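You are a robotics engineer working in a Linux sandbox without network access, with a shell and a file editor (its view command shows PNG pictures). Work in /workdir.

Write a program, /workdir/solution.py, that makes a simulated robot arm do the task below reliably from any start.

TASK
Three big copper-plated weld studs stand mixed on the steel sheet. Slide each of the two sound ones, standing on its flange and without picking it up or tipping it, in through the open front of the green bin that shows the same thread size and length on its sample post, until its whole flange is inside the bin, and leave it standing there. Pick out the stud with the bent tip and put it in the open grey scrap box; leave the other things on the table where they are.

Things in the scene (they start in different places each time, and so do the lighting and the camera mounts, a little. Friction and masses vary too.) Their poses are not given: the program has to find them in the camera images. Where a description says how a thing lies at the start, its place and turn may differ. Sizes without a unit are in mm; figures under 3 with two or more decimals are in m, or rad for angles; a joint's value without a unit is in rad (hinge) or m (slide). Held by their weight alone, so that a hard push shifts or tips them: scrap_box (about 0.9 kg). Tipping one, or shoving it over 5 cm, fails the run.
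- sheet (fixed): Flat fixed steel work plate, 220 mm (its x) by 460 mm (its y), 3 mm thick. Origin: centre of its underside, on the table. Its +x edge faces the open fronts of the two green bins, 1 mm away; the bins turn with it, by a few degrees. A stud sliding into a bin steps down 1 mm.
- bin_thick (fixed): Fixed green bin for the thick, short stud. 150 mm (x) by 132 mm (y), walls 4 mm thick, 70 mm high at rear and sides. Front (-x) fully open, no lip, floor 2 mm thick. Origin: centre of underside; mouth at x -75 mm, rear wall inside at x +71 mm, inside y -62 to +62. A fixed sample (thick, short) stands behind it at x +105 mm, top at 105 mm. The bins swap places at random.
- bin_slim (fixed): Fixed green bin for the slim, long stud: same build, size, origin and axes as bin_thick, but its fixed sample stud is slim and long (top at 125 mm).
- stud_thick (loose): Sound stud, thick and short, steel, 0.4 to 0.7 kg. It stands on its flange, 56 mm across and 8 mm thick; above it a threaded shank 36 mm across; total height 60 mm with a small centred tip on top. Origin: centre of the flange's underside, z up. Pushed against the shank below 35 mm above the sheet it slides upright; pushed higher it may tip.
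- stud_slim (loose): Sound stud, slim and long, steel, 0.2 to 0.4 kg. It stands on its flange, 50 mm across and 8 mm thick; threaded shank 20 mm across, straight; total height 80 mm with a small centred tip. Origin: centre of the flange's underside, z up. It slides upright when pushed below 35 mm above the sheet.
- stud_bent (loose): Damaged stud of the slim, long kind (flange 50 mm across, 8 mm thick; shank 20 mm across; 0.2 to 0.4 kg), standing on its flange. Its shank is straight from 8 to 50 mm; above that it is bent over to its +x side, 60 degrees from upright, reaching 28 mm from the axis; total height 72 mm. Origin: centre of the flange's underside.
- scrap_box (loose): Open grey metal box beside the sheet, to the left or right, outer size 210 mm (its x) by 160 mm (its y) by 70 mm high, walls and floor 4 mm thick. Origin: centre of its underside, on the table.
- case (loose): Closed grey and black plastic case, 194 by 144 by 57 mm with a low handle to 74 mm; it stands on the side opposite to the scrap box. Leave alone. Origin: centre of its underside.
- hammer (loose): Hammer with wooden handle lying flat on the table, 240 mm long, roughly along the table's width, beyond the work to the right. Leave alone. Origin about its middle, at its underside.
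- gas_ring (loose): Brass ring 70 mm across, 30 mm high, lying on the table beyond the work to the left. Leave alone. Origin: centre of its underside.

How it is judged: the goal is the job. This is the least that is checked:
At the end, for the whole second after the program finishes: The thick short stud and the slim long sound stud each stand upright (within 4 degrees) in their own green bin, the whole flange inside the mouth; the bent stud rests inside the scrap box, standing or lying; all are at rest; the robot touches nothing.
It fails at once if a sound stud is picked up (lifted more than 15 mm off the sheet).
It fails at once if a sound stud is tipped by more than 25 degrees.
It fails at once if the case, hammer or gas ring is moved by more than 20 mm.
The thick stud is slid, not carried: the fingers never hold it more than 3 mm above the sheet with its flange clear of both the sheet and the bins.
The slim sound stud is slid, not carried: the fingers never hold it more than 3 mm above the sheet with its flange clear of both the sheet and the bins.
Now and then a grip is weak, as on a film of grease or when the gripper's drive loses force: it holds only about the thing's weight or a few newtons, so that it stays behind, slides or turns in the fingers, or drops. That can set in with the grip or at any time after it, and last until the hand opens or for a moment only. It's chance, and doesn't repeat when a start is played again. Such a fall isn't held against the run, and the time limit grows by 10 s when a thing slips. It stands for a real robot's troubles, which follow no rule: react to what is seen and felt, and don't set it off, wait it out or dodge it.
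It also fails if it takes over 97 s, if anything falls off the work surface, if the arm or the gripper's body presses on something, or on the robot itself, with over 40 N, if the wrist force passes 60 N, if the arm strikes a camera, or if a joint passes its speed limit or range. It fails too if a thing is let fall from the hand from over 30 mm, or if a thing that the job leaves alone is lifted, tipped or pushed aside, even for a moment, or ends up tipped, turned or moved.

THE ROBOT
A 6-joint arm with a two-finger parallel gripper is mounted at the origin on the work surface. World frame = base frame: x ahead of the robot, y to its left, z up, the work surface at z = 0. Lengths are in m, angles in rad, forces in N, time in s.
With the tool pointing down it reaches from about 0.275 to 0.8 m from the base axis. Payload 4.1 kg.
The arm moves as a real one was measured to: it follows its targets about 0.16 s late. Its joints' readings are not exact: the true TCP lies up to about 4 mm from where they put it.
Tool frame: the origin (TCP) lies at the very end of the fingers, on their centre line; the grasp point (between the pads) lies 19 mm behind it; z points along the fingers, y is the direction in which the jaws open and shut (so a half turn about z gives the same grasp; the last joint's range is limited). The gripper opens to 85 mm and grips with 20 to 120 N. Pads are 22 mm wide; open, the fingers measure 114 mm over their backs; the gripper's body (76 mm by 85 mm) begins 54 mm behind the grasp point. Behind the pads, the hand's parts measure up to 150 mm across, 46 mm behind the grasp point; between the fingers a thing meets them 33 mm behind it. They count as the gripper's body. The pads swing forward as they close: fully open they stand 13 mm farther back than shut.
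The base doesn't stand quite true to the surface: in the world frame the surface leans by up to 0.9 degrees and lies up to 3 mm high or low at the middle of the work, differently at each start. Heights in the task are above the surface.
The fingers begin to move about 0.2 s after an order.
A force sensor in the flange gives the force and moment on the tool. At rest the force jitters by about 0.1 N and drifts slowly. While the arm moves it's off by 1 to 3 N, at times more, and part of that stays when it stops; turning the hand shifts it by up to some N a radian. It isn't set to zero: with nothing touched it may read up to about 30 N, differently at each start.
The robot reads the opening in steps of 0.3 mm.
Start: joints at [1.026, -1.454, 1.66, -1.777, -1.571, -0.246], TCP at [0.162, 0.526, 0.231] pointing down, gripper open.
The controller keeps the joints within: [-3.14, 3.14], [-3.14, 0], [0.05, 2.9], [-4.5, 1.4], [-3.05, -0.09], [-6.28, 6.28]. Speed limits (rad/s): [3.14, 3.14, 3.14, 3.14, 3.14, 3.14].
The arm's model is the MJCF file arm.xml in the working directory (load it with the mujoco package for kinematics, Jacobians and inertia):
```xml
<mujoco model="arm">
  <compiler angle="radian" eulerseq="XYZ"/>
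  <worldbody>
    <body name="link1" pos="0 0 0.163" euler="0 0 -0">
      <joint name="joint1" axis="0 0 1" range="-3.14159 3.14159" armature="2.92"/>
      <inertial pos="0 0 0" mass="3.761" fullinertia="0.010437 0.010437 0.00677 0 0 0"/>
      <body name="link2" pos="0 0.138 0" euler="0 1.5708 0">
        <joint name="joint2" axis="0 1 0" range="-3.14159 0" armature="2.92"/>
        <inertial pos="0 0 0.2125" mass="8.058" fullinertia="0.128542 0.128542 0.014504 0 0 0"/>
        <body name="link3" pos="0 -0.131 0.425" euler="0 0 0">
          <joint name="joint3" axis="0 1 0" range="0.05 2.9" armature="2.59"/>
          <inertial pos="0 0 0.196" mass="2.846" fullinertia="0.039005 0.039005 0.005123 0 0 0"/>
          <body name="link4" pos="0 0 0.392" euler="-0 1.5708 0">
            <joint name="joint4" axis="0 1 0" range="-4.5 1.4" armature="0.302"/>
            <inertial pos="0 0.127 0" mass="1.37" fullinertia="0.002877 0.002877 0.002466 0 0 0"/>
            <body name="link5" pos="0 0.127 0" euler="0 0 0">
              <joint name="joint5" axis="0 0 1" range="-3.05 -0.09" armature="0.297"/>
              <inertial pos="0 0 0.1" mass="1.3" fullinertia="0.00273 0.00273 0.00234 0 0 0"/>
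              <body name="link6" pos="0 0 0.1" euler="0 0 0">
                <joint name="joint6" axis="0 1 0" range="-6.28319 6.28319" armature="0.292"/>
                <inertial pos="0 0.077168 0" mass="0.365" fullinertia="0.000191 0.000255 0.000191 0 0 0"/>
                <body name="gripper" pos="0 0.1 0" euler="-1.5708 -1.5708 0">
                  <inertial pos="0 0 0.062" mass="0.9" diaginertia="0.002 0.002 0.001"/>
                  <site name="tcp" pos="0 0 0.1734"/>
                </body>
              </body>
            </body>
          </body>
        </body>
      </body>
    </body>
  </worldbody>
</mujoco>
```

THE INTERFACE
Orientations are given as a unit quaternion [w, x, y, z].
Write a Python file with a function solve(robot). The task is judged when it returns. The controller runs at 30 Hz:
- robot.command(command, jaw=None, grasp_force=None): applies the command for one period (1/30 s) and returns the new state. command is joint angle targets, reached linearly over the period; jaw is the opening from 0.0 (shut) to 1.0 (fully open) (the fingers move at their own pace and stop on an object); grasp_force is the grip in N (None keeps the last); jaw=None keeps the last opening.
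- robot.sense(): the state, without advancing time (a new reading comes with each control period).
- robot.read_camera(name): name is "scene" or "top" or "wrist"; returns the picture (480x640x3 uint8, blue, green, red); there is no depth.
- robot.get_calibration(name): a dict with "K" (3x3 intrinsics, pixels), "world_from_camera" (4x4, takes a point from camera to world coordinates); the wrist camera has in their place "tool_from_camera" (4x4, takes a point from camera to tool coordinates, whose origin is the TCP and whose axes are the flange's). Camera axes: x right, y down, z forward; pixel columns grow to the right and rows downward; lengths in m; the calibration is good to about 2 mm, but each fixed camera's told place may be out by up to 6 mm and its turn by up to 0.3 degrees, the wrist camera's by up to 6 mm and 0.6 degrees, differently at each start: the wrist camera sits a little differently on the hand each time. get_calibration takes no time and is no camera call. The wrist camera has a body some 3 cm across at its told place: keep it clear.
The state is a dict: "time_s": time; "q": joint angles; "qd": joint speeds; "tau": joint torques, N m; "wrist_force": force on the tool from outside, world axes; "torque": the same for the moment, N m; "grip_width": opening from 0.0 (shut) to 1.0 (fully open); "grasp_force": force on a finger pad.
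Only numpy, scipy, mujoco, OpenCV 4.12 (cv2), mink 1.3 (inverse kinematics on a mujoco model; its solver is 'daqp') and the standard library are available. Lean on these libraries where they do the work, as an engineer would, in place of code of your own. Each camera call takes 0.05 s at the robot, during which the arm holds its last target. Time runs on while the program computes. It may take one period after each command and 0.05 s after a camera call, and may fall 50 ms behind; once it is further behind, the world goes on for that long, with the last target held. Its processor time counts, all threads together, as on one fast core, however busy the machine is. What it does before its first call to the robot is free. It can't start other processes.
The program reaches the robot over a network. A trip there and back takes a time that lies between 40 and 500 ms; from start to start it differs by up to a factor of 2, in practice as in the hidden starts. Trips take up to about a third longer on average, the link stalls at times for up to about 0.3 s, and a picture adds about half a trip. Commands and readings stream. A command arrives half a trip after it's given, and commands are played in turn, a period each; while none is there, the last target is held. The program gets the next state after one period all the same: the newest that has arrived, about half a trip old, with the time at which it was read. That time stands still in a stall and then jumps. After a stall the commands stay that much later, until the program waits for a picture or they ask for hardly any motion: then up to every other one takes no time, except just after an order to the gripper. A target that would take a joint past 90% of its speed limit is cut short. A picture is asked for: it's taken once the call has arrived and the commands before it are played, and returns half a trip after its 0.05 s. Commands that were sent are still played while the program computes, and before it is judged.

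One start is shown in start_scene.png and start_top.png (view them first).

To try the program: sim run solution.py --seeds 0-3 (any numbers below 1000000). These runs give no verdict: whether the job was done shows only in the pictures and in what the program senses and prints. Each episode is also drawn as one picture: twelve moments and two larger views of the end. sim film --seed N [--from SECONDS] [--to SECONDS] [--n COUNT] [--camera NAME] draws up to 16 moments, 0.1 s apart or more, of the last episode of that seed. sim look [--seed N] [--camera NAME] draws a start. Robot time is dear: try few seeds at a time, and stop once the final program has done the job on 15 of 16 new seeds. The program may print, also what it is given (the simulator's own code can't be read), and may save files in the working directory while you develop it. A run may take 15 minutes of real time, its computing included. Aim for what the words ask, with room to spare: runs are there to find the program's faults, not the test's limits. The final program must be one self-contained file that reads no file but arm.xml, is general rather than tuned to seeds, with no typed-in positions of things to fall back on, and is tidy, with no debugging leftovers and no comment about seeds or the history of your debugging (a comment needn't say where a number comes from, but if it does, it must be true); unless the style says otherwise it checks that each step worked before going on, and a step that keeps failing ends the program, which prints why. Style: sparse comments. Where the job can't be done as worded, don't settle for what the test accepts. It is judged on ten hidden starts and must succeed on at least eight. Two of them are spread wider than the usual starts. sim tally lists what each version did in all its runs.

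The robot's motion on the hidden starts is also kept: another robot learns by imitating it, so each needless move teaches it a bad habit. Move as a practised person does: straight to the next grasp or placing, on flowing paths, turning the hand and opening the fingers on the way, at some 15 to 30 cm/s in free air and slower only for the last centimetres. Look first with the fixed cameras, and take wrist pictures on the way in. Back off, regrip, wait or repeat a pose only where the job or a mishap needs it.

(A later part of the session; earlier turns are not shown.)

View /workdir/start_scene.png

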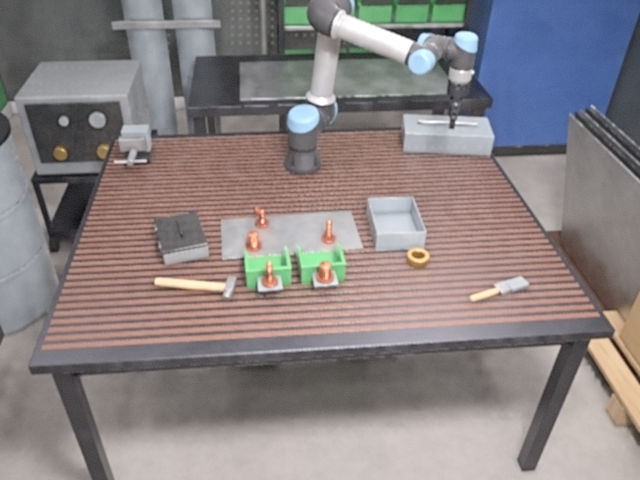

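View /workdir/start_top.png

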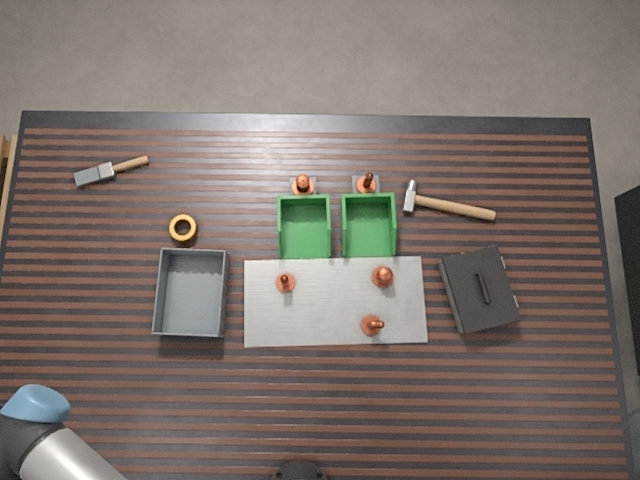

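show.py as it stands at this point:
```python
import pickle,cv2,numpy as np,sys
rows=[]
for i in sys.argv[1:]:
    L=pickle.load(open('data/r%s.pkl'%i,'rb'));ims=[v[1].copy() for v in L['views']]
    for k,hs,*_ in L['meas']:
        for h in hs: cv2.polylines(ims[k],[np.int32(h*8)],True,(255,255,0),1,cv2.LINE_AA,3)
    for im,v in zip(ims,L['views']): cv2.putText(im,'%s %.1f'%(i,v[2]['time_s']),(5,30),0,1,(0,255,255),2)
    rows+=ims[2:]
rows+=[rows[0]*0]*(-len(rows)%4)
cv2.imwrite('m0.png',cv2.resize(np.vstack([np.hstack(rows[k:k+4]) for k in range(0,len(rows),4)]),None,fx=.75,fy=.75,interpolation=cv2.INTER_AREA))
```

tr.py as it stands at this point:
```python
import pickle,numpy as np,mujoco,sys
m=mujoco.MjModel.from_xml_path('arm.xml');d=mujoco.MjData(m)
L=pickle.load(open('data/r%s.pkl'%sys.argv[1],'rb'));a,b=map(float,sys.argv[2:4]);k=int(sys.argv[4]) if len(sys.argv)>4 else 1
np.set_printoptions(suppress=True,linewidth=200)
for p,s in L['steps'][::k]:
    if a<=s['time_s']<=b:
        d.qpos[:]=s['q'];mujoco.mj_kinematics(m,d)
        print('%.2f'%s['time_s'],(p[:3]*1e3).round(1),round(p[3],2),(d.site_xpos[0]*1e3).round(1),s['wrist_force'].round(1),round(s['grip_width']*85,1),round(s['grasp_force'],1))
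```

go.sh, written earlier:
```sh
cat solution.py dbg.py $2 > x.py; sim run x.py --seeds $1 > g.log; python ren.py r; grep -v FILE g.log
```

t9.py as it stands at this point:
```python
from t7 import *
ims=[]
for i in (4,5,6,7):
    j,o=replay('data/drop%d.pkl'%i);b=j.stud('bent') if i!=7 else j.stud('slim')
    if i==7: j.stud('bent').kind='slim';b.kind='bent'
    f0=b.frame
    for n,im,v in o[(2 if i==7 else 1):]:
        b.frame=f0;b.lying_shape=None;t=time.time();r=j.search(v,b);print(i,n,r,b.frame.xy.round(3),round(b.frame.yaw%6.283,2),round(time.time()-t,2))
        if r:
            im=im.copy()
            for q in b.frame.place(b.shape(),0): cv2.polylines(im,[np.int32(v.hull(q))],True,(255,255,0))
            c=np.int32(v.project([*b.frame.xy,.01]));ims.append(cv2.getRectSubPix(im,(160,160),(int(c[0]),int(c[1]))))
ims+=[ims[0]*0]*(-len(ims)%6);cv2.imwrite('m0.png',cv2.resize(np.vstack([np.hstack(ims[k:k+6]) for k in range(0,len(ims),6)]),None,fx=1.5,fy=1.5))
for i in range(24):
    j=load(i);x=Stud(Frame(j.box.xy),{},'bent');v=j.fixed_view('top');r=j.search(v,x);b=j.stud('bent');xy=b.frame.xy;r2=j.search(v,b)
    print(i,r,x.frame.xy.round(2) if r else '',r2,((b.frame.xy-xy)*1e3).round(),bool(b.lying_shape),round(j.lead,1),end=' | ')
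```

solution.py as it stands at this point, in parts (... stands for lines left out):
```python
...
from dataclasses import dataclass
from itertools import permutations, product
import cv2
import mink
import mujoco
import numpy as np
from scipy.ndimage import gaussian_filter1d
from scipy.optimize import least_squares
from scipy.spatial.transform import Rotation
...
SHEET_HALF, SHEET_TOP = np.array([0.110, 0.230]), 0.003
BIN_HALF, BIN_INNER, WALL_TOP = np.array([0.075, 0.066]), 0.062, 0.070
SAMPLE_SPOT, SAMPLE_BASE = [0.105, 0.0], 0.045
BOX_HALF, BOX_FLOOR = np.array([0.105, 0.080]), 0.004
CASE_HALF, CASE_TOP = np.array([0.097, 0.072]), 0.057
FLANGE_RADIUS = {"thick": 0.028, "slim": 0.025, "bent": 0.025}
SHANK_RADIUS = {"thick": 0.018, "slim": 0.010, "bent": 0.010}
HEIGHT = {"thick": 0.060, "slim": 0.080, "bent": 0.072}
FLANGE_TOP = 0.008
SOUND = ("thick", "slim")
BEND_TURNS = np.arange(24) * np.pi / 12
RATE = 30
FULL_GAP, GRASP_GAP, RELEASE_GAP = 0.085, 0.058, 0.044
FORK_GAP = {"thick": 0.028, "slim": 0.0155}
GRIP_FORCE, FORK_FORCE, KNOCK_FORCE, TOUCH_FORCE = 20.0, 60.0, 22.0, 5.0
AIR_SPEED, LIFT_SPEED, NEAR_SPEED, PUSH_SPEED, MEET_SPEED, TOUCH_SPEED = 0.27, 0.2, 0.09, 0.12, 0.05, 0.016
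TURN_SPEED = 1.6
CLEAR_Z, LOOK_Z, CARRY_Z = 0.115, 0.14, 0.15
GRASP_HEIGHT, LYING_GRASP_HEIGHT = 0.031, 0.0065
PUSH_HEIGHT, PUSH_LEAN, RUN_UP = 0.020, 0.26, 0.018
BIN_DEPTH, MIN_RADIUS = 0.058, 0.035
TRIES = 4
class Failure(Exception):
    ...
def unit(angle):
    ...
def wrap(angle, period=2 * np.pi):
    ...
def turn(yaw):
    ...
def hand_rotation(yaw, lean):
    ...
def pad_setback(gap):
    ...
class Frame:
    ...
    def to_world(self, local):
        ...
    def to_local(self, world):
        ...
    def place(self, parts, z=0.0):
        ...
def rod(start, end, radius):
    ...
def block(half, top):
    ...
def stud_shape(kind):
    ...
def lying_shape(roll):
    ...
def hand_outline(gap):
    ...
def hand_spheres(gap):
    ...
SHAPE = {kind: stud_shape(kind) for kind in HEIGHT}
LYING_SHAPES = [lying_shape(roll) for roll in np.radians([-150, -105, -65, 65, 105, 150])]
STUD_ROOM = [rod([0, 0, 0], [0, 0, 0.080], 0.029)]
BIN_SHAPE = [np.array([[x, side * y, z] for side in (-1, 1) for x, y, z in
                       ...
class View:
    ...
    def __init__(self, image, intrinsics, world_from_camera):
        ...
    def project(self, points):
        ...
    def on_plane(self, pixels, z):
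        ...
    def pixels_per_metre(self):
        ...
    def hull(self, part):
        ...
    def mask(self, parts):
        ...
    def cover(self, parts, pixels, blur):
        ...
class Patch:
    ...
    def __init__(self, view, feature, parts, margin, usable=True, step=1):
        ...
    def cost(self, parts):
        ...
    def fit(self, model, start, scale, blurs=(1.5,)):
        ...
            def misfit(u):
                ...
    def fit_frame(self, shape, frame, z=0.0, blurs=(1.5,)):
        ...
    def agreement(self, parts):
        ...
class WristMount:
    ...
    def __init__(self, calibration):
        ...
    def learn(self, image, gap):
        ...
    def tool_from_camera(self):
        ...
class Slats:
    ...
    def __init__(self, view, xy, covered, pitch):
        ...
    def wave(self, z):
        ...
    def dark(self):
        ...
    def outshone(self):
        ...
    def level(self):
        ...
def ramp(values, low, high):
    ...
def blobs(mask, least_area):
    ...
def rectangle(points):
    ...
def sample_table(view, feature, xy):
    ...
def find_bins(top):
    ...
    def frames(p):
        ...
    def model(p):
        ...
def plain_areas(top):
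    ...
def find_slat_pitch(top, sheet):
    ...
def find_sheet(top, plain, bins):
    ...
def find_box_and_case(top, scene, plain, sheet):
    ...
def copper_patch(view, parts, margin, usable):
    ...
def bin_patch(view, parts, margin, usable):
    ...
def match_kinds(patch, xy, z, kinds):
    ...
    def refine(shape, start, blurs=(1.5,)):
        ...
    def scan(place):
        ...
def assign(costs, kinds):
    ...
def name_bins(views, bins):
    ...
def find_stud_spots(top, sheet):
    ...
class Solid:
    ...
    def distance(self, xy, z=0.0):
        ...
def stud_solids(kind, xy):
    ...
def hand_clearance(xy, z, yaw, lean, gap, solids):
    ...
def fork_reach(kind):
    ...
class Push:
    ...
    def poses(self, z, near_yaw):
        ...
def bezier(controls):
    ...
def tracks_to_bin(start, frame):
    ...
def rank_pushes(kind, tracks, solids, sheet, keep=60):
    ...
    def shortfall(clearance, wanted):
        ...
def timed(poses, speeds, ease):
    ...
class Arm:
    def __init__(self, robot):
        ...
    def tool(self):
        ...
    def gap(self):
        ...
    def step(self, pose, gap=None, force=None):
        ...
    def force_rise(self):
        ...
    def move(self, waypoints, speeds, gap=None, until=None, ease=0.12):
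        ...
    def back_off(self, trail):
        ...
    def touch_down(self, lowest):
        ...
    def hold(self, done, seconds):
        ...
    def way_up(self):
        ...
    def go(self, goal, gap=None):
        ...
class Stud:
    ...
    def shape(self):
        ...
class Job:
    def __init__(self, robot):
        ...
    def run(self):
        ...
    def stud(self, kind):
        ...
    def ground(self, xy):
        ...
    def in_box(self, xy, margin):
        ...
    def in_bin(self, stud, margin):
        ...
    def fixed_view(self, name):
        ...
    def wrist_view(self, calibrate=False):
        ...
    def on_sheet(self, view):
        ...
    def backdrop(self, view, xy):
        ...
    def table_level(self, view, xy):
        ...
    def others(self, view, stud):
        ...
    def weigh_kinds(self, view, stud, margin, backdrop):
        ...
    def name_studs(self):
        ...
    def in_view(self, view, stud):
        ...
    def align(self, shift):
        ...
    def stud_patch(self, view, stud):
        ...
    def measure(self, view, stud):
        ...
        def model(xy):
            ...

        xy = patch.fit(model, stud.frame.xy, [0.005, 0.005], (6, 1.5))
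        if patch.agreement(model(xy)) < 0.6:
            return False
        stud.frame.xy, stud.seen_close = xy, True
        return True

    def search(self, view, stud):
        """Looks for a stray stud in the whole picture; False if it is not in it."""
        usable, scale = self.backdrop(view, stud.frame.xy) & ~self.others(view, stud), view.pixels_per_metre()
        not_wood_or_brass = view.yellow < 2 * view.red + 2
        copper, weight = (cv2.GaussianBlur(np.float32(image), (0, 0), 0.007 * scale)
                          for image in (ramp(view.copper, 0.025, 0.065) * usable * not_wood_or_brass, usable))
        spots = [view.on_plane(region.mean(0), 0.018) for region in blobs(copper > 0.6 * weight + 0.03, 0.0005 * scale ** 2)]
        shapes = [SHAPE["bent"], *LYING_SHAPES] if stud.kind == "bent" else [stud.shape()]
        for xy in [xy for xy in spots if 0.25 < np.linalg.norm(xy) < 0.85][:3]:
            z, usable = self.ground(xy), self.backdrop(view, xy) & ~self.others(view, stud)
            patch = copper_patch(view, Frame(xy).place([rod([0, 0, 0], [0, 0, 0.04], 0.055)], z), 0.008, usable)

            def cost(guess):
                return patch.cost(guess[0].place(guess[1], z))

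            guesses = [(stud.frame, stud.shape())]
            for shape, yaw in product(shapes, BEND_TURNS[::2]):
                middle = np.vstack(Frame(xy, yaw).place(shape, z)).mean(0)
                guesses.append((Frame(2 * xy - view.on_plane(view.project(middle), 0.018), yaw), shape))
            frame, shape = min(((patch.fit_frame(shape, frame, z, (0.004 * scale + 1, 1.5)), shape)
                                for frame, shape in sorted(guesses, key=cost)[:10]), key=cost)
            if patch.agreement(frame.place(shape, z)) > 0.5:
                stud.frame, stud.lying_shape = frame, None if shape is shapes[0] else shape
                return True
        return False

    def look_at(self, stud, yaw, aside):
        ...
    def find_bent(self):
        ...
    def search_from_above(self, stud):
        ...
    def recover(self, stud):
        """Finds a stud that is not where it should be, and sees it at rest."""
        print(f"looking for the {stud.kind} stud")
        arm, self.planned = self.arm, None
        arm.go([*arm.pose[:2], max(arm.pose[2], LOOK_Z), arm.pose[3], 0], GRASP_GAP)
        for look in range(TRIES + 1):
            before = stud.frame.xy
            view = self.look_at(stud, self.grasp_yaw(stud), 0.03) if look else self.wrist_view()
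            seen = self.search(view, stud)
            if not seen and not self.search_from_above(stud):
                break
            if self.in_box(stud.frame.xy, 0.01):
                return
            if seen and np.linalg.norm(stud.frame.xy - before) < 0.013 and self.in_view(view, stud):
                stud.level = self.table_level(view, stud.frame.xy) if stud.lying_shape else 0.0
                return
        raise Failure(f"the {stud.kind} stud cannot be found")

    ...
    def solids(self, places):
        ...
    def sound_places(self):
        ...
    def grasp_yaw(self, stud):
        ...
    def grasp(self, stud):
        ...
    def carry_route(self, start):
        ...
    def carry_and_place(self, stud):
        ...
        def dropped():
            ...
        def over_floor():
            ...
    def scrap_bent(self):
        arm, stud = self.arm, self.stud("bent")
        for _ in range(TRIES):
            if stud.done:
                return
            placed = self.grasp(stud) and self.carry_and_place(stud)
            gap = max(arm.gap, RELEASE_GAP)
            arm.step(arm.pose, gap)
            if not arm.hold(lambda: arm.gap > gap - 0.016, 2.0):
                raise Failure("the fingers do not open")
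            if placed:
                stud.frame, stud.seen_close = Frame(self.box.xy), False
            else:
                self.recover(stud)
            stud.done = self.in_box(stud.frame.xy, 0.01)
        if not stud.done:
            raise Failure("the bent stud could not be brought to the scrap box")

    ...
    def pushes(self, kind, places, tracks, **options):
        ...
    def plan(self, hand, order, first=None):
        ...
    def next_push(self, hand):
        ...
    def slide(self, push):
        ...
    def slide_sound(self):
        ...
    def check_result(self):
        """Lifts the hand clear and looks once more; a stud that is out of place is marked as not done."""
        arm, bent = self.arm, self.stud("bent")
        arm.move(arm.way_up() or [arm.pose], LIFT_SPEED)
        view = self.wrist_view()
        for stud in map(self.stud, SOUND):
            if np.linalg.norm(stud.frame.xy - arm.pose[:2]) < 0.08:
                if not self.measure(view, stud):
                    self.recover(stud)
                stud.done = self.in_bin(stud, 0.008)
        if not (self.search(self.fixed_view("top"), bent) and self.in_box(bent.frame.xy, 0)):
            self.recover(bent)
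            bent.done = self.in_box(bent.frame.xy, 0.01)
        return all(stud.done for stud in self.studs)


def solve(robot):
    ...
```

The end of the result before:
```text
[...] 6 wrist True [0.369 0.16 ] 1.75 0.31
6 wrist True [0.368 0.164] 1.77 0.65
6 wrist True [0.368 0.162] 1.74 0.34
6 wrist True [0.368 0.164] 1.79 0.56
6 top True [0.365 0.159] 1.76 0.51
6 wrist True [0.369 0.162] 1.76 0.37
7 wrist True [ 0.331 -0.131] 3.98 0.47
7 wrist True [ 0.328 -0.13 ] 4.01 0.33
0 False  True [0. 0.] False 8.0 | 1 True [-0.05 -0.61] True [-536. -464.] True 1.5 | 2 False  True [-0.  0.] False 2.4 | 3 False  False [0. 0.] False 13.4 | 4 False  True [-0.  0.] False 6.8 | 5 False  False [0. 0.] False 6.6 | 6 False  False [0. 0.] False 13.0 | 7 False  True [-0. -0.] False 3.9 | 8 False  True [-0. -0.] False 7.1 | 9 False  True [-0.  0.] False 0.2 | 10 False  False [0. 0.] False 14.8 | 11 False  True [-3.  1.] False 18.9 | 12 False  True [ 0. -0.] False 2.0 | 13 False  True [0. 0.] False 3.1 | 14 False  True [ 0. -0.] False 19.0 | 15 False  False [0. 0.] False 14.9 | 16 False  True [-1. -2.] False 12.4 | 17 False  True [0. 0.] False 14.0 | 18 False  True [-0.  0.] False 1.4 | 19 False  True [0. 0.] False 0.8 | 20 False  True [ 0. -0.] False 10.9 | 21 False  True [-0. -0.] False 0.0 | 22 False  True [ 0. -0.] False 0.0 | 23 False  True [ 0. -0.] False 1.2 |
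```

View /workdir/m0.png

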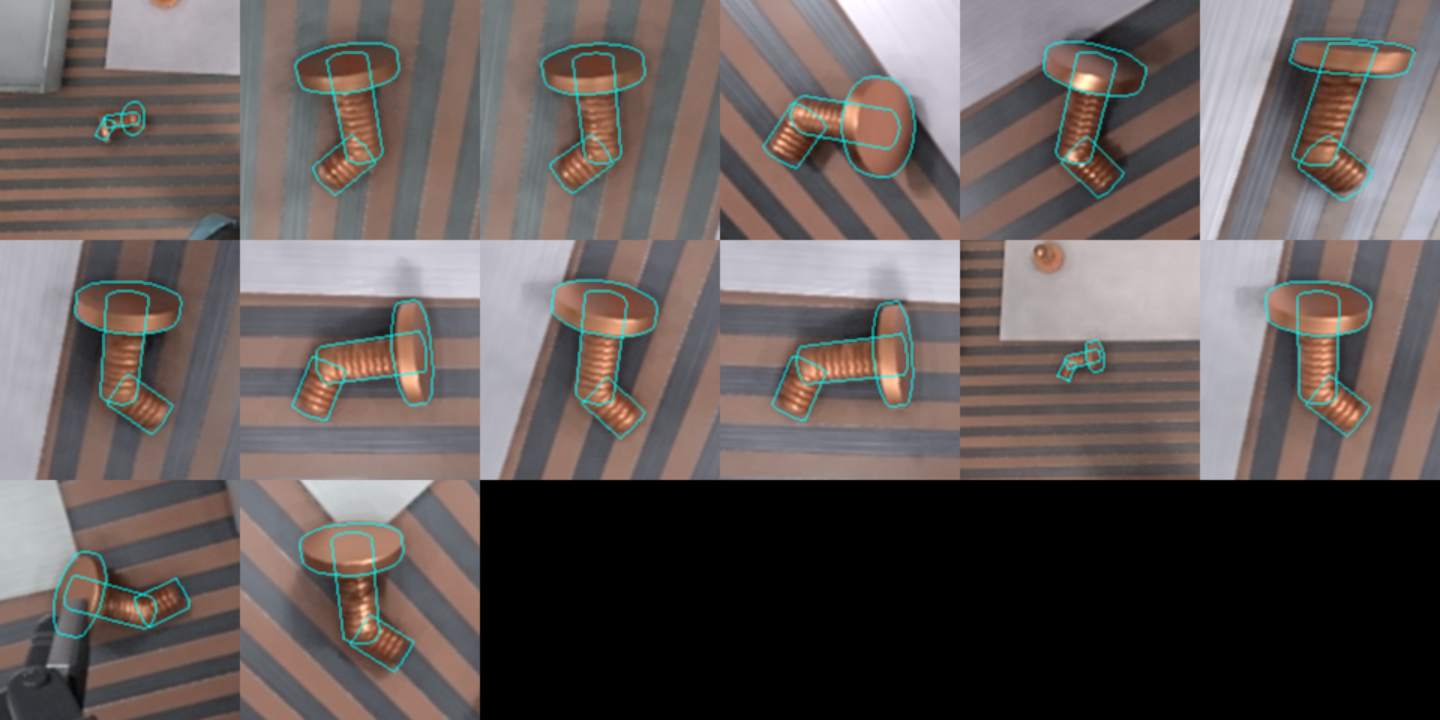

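```bash
cd /workdir; python - <<'E'
s=open('solution.py').read()
def rep(a,b):
    global s
    assert s.count(a)==1,(s.count(a),a);s=s.replace(a,b)
a=s.index("    def search(self");b=s.index("            z, usable = self.ground(xy), self.backdrop(view, xy)")
s=s[:a]+'''    def copper_spots(self, view, stud):
        """Places around the stud's last one where there is unexplained copper, the most vivid first."""
        usable, scale = self.backdrop(view, stud.frame.xy) & ~self.others(view, stud), view.pixels_per_metre()
        not_wood_or_brass = view.yellow < 2 * view.red + 2
        copper, weight, vivid = (cv2.GaussianBlur(np.float32(image), (0, 0), 0.007 * scale) for image in
                                 (ramp(view.copper, 0.025, 0.065) * usable * not_wood_or_brass, usable, view.copper + view.gold))
        spots = [(vivid[tuple(region.astype(int).T[::-1])].max(), view.on_plane(region.mean(0), 0.018))
                 for region in blobs(copper > 0.6 * weight + 0.05, 0.0005 * scale ** 2)]
        return [xy for _, xy in sorted(spots, key=lambda spot: -spot[0])
                if np.linalg.norm(xy - stud.frame.xy) < 0.35 and 0.2 < np.linalg.norm(xy) < 0.85]

    def search(self, view, stud):
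        """Looks for a stray stud, standing or lying; False if it is not in the picture."""
        shapes, scale = [SHAPE[stud.kind], *LYING_SHAPES * (stud.kind == "bent")], view.pixels_per_metre()
        for xy in self.copper_spots(view, stud)[:2]:
'''+s[b:]
rep("if patch.agreement(frame.place(shape, z)) > 0.5:","if patch.agreement(frame.place(shape, z)) > 0.55:")
rep('''            if placed:
                stud.frame, stud.seen_close = Frame(self.box.xy), False
            else:
                self.recover(stud)
''','''            stud.frame, stud.seen_close = Frame(arm.tool()[:2, 3], stud.frame.yaw), False
            if not placed:
                self.recover(stud)
''')
open('solution.py','w').write(s)
t=open('t9.py').read()
t=t.replace("f0=b.frame","f0=Frame(o[1+(i==7)][2].eye[:2])")
open('t9.py','w').write(t)
E
sed -i 's/^            if patch.agreement(frame.place(shape, z)) > 0.55:/            print("  ag %.2f"%patch.agreement(frame.place(shape, z)),end=" ") #DBG\n&/' solution.py; OMP_NUM_THREADS=1 python t9.py; sed -i '/#DBG/d' solution.py
```

```text
4 wrist False [0.436 0.529] 0.0 0.02
  ag 0.77 4 top True [0.258 0.322] 1.68 0.18
  ag 0.92 4 wrist True [0.255 0.317] 4.99 0.36
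  ag 0.91 4 wrist True [0.255 0.316] 4.99 0.46
  ag 0.97 5 wrist True [0.298 0.066] 2.42 0.29
  ag 0.88 5 wrist True [0.299 0.066] 2.43 0.32
  ag 0.36   ag 0.93 6 wrist True [0.37  0.159] 1.76 0.66
  ag 0.95 6 wrist True [0.369 0.16 ] 1.75 0.33
  ag 0.94 6 wrist True [0.368 0.164] 1.77 0.37
  ag 0.96 6 wrist True [0.368 0.162] 1.74 0.32
  ag 0.92 6 wrist True [0.368 0.164] 1.79 0.34
  ag 0.83 6 top True [0.365 0.159] 1.76 0.21
  ag 0.96 6 wrist True [0.369 0.162] 1.76 0.41
  ag 0.88 7 wrist True [ 0.331 -0.131] 3.98 0.24
  ag 0.90 7 wrist True [ 0.328 -0.13 ] 4.01 0.35
  ag 0.93 0 False  True [0. 0.] False 8.0 |   ag 0.93 1 False  True [-0. -0.] False 1.5 |   ag 0.93 2 False  True [-0.  0.] False 2.4 |   ag 0.92 3 False  True [0. 0.] False 13.4 |   ag 0.91 4 False  True [-0.  0.] False 6.8 |   ag 0.59 5 False  True [-0.  0.] False 6.6 |   ag 0.92 6 False  True [0. 0.] False 13.0 |   ag 0.92 7 False  True [-0. -0.] False 3.9 |   ag 0.92 8 False  True [-0. -0.] False 7.1 |   ag 0.92 9 False  True [-0.  0.] False 0.2 |   ag 0.92 10 False  True [-0.  0.] False 14.8 |   ag 0.85 11 False  True [-3.  1.] False 18.9 |   ag 0.93 12 False  True [ 0. -0.] False 2.0 |   ag 0.00   ag 0.92 13 False  True [0. 0.] False 3.1 |   ag 0.87 14 False  True [ 0. -0.] False 19.0 |   ag 0.00   ag 0.93 15 False  True [-0. -0.] False 14.9 |   ag 0.89 16 False  True [-1. -2.] False 12.4 |   ag 0.92 17 False  True [0. 0.] False 14.0 |   ag 0.93 18 False  True [-0.  0.] False 1.4 |   ag 0.93 19 False  True [0. 0.] False 0.8 |   ag 0.91 20 False  True [ 0. -0.] False 10.9 |   ag 0.91 21 False  True [-0. -0.] False 0.0 |   ag 0.93 22 False  True [ 0. -0.] False 0.0 |   ag 0.90 23 False  True [ 0. -0.] False 1.2 |
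```

```bash
cd /workdir; python - <<'E'
s=open('solution.py').read()
def rep(a,b):
    global s
    assert s.count(a)==1,(s.count(a),a);s=s.replace(a,b)
rep('''            view = self.look_at(stud, self.grasp_yaw(stud), 0.03) if look else self.wrist_view()
''','''            below = look == 0 and np.linalg.norm(before - arm.pose[:2]) < 0.1
            view = self.wrist_view() if below else self.look_at(stud, self.grasp_yaw(stud), 0.03)
''')
rep('''        if not (self.search(self.fixed_view("top"), bent) and self.in_box(bent.frame.xy, 0)):''','''        if not any(self.in_box(xy, 0.01) for xy in self.copper_spots(self.fixed_view("top"), bent)):''')
open('solution.py','w').write(s)
E
bash go.sh 4-7 inj.py | grep -v "measure\|named"; python show.py 4 5 6 7
```

```text
seed 4: ran (37.32 s, 1.54 s of it while the program computed)
  peaks (forces smoothed over 0.04 s; joint_speed as a share of its limit): {'wrist_N': 3.66, 'joint_speed': 0.63}
  printed:
    5.46 grasp True 19.2 top_err [6.5 3. ]
    DROP at 0.5268217207165435 [0.39167741 0.26372385 0.15       0.67590774 0.        ]
    7.62 placed False
    looking for the bent stud
    9.00 search bent False [0.405 0.461] 3.67 standing
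    9.00 search bent True [0.261 0.297] 0.23 standing
    11.12 search bent True [0.253 0.309] 5.09 lying
    12.94 search bent True [0.254 0.307] 5.07 lying
    15.18 grasp True 18.9 top_err [6.5 3. ]
    18.85 touch False 15.0
    18.85 placed False
    looking for the bent stud
    20.52 search bent True [0.427 0.503] 5.92 lying
    done: both sound studs stand in their bins and the bent one is in the scrap box
seed 5: ran (38.42 s, 1.93 s of it while the program computed)
  peaks (forces smoothed over 0.04 s; joint_speed as a share of its limit): {'wrist_N': 44.34, 'joint_speed': 0.65}
  printed:
    4.89 grasp True 19.7 top_err [-1.5  5.7]
    DROP at 0.4024557161843404 [0.37652262 0.11379144 0.15       1.14720217 0.        ]
    7.12 placed False
    looking for the bent stud
    8.37 search bent True [0.299 0.067] 2.43 lying
    10.43 search bent True [0.3   0.066] 2.44 lying
    12.62 grasp True 18.9 top_err [-1.5  5.7]
    13.76 halt [ 0.2996  0.0663  0.0236 -0.7     0.    ] [-6.1  2.7 29.7]
    13.76 placed False
    looking for the bent stud
    15.62 search bent True [0.288 0.046] 2.51 lying
    16.82 search bent True [0.287 0.047] 2.51 lying
    18.98 grasp True 18.9 top_err [-1.5  5.7]
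    23.04 touch False 15.0
    23.04 placed False
    looking for the bent stud
    24.71 search bent True [ 0.461 -0.279] 2.82 standing
    done: both sound studs stand in their bins and the bent one is in the scrap box
seed 6: ran (35.9 s, 1.56 s of it while the program computed)
  peaks (forces smoothed over 0.04 s; joint_speed as a share of its limit): {'wrist_N': 4.31, 'joint_speed': 0.63}
  printed:
    6.10 grasp True 19.2 top_err [4.9 1. ]
    DROP at 0.30063171943183986 [ 0.49428873  0.09401839  0.15       -1.32655683  0.        ]
    8.00 placed False
    looking for the bent stud
    9.26 search bent True [0.369 0.161] 1.72 lying
    10.97 search bent True [0.367 0.161] 1.69 lying
    13.24 grasp True 18.9 top_err [4.9 1. ]
    17.21 touch False 15.0
    17.21 placed False
    looking for the bent stud
    18.99 search bent True [0.478 0.457] 1.65 lying
    done: both sound studs stand in their bins and the bent one is in the scrap box
seed 7: ran (33.41 s, 1.51 s of it while the program computed)
  peaks (forces smoothed over 0.04 s; joint_speed as a share of its limit): {'wrist_N': 4.18, 'joint_speed': 0.55}
  printed:
    7.06 grasp True 19.2 top_err [3.9 3.3]
    DROP at 0.4590609000297263 [ 0.4103221   0.00135906  0.15       -0.41686777  0.        ]
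    9.12 placed False
    looking for the bent stud
    10.29 search bent True [ 0.347 -0.138] 4.15 lying
    12.31 search bent True [ 0.344 -0.137] 4.19 lying
    14.54 grasp True 18.9 top_err [3.9 3.3]
    17.98 touch False 15.0
    17.98 placed False
    looking for the bent stud
    19.64 search bent True [ 0.463 -0.289] 3.76 lying
    done: both sound studs stand in their bins and the bent one is in the scrap box
seed 4 drawn, picture: /workdir/pics/film_46_4.png
seed 5 drawn, picture: /workdir/pics/film_46_5.png
seed 6 drawn, picture: /workdir/pics/film_46_6.png
seed 7 drawn, picture: /workdir/pics/film_46_7.png
4 run
```

```bash
cd /workdir; python tr.py 5 12.0 13.9; python show.py 5; sim film --seed 5 --from 12.2 --to 13.8 --n 12 --camera wrist
```

View /workdir/m0.png

```text
12.01 [299.6  66.3   6.1] -0.7 [299.6  66.3  13.7] [  7.5 -11.1  -1.4] 58.1 0.0
12.04 [299.6  66.3   6. ] -0.7 [299.5  66.3  11.8] [  7.1 -11.1  -1.9] 58.1 0.0
12.07 [299.6  66.3   6. ] -0.7 [299.5  66.3  10.3] [  7.1 -10.7  -1.9] 58.1 0.0
12.11 [299.6  66.3   6. ] -0.7 [299.5  66.3   9. ] [  8.1 -11.4  -0.9] 58.1 0.0
12.19 [299.6  66.3   6. ] -0.7 [299.5  66.3   7.2] [  7.5 -11.2  -0.9] 58.1 0.0
12.22 [299.6  66.3   6. ] -0.7 [299.5  66.3   6.8] [  7.7 -11.   -0.7] 58.1 0.0
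12.26 [299.6  66.3   6. ] -0.7 [299.5  66.3   6.5] [  7.1 -11.3  -0.7] 58.1 0.0
12.29 [299.6  66.3   6. ] -0.7 [299.5  66.3   6.4] [  6.7 -11.5  -0.8] 58.1 0.0
12.32 [299.6  66.3   6. ] -0.7 [299.5  66.3   6.3] [  6.8 -11.4  -0.9] 58.1 0.0
12.36 [299.6  66.3   6. ] -0.7 [299.5  66.3   6.2] [  6.8 -11.5  -1.2] 57.5 0.0
12.39 [299.6  66.3   6. ] -0.7 [299.5  66.3   6.1] [  7.3 -11.7  -1.1] 53.3 0.0
12.42 [299.6  66.3   6. ] -0.7 [299.5  66.3   6.1] [  7.2 -11.4  -1.1] 49.7 0.0
12.46 [299.6  66.3   6. ] -0.7 [299.5  66.3   6. ] [  7.1 -11.4  -1.1] 43.6 0.0
12.49 [299.6  66.3   6. ] -0.7 [299.5  66.3   6. ] [  7.  -11.5  -0.8] 38.6 0.0
12.53 [299.6  66.3   6. ] -0.7 [299.6  66.3   6. ] [  7.2 -11.6  -1.3] 33.6 0.0
12.56 [299.6  66.3   6. ] -0.7 [299.6  66.3   6. ] [  7.  -11.3  -1.3] 28.6 0.0
12.59 [299.6  66.3   6. ] -0.7 [299.6  66.3   6. ] [  7.1 -11.6  -1.1] 23.6 0.0
12.62 [299.6  66.3   6. ] -0.7 [299.5  66.3   6. ] [ 9.  -5.1  6.4] 18.9 22.0
12.66 [299.6  66.3   6. ] -0.7 [299.7  66.3   6.1] [  6.6 -11.6   1.5] 18.9 22.8
12.69 [299.6  66.3   6.1] -0.7 [299.7  66.3   6.1] [  6.8 -11.4   1.3] 18.9 22.8
12.72 [299.6  66.3   6.3] -0.7 [299.7  66.3   6.1] [  6.9 -11.7   1.5] 18.9 22.8
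12.76 [299.6  66.3   6.7] -0.7 [299.7  66.3   6.1] [  7.1 -11.6   1.3] 18.9 22.8
12.78 [299.6  66.3   7.3] -0.7 [299.7  66.3   6.1] [  6.9 -11.7   1.1] 18.9 22.8
12.82 [299.6  66.3   8.4] -0.7 [299.7  66.3   6.1] [  7.5 -11.6  -0.4] 18.9 22.9
12.85 [299.6  66.3  10.1] -0.7 [299.6  66.3   6.1] [  7.7 -11.6  -1.2] 18.9 22.8
12.89 [299.6  66.3  12.4] -0.7 [299.5  66.3   6.2] [  7.3 -11.6  -3.3] 18.9 22.6
12.93 [299.6  66.3  15.4] -0.7 [299.4  66.3   6.4] [  7.4 -11.6  -3.5] 18.9 22.4
12.96 [299.6  66.3  19.2] -0.7 [299.4  66.3   6.8] [  7.5 -12.2  -4.2] 18.9 22.2
12.99 [299.6  66.3  23.6] -0.7 [299.3  66.4   7.5] [  6.6 -11.5  -4.2] 18.9 21.8
13.03 [299.6  66.3  28.8] -0.7 [299.3  66.4   8.5] [  6.4 -11.3  -4.7] 18.9 21.2
13.06 [299.6  66.3  34.4] -0.7 [299.3  66.4  10.1] [  7.1 -11.2  -4.7] 18.9 20.2
13.08 [299.6  66.3  40.4] -0.7 [299.3  66.4  11.6] [  7.5 -11.   -4.6] 18.9 19.6
13.12 [299.6  66.3  46.8] -0.7 [299.3  66.4  14.8] [  6.8 -10.8  -4.9] 18.7 19.5
13.16 [299.6  66.3  53.3] -0.7 [299.4  66.4  18.1] [ 4.5 -8.9  3.4] 17.3 18.7
13.19 [299.6  66.3  59.9] -0.7 [299.7  66.4  22.2] [ 3.6 -8.9  8.9] 13.7 11.3
13.22 [299.6  66.3  66.5] -0.7 [299.8  66.3  26.7] [  6.6 -10.9  -3.3] 8.1 0.0
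13.26 [299.6  66.3  73.2] -0.7 [299.8  66.3  31.6] [  6.  -10.6  -3.6] 2.9 0.0
13.29 [299.6  66.3  56.7] -0.7 [299.8  66.2  36.9] [  6.4 -10.3  -2.6] 0.3 0.0
13.32 [299.6  66.3  40.2] -0.7 [299.9  66.2  42.7] [  7.3 -10.7  -3. ] 0.0 0.0
13.36 [299.6  66.3  23.6] -0.7 [300.   66.2  48.7] [  7.3 -10.4  -2.5] 0.0 0.0
13.39 [299.6  66.3  23.6] -0.7 [300.3  66.2  54.5] [  6.  -11.5   2.3] 0.0 0.0
13.43 [299.6  66.3  23.6] -0.7 [300.9  66.   57.2] [  7.4 -11.8   3.8] 0.0 0.0
13.46 [299.6  66.3  23.6] -0.7 [301.4  66.   55.2] [  7.1 -10.7   4.4] 0.0 0.0
13.49 [299.6  66.3  23.6] -0.7 [301.6  65.9  49.4] [  7.7 -11.9   0.9] 0.0 0.0
13.53 [299.6  66.3  23.6] -0.7 [301.   66.   42.5] [  7.  -12.2  -1.8] 0.0 0.0
13.56 [299.6  66.3  23.6] -0.7 [300.4  66.1  36.8] [  6.4 -11.5  -0.7] 0.0 0.0
13.59 [299.6  66.3  23.6] -0.7 [299.9  66.2  32.5] [  6.8 -10.7  -1.6] 0.0 0.0
13.62 [299.6  66.3  23.6] -0.7 [299.7  66.3  29.5] [  7.  -11.5  -2.3] 0.0 0.0
13.66 [299.6  66.3  23.6] -0.7 [299.5  66.3  27.5] [  7.2 -11.7  -1.7] 0.0 0.0
13.69 [299.6  66.3  23.6] -0.7 [299.5  66.3  26.2] [  6.5 -11.9   4.1] -0.0 3.0
13.72 [299.6  66.3  23.6] -0.7 [299.9  66.2  25.6] [ 3.3 -9.2 17.6] 0.0 9.7
13.76 [299.6  66.3  23.6] -0.7 [300.2  66.2  25.2] [ 0.4 -8.  27.1] 0.0 14.7
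13.79 [299.6  66.3  23.6] -0.7 [300.4  66.3  25. ] [-2.1 -6.7 32.2] 0.0 17.6
13.82 [299.6  66.3  23.6] -0.7 [300.5  66.3  24.9] [-2.2 -5.8 34.6] 0.0 18.8
13.86 [299.6  66.3  23.6] -0.7 [300.6  66.3  24.9] [-3.2 -6.  36.6] 0.0 19.8
13.89 [299.6  66.3  23.6] -0.7 [300.7  66.3  24.9] [-4.1 -5.8 38.8] 0.0 20.8
picture: /workdir/pics/part_0_5.png
```

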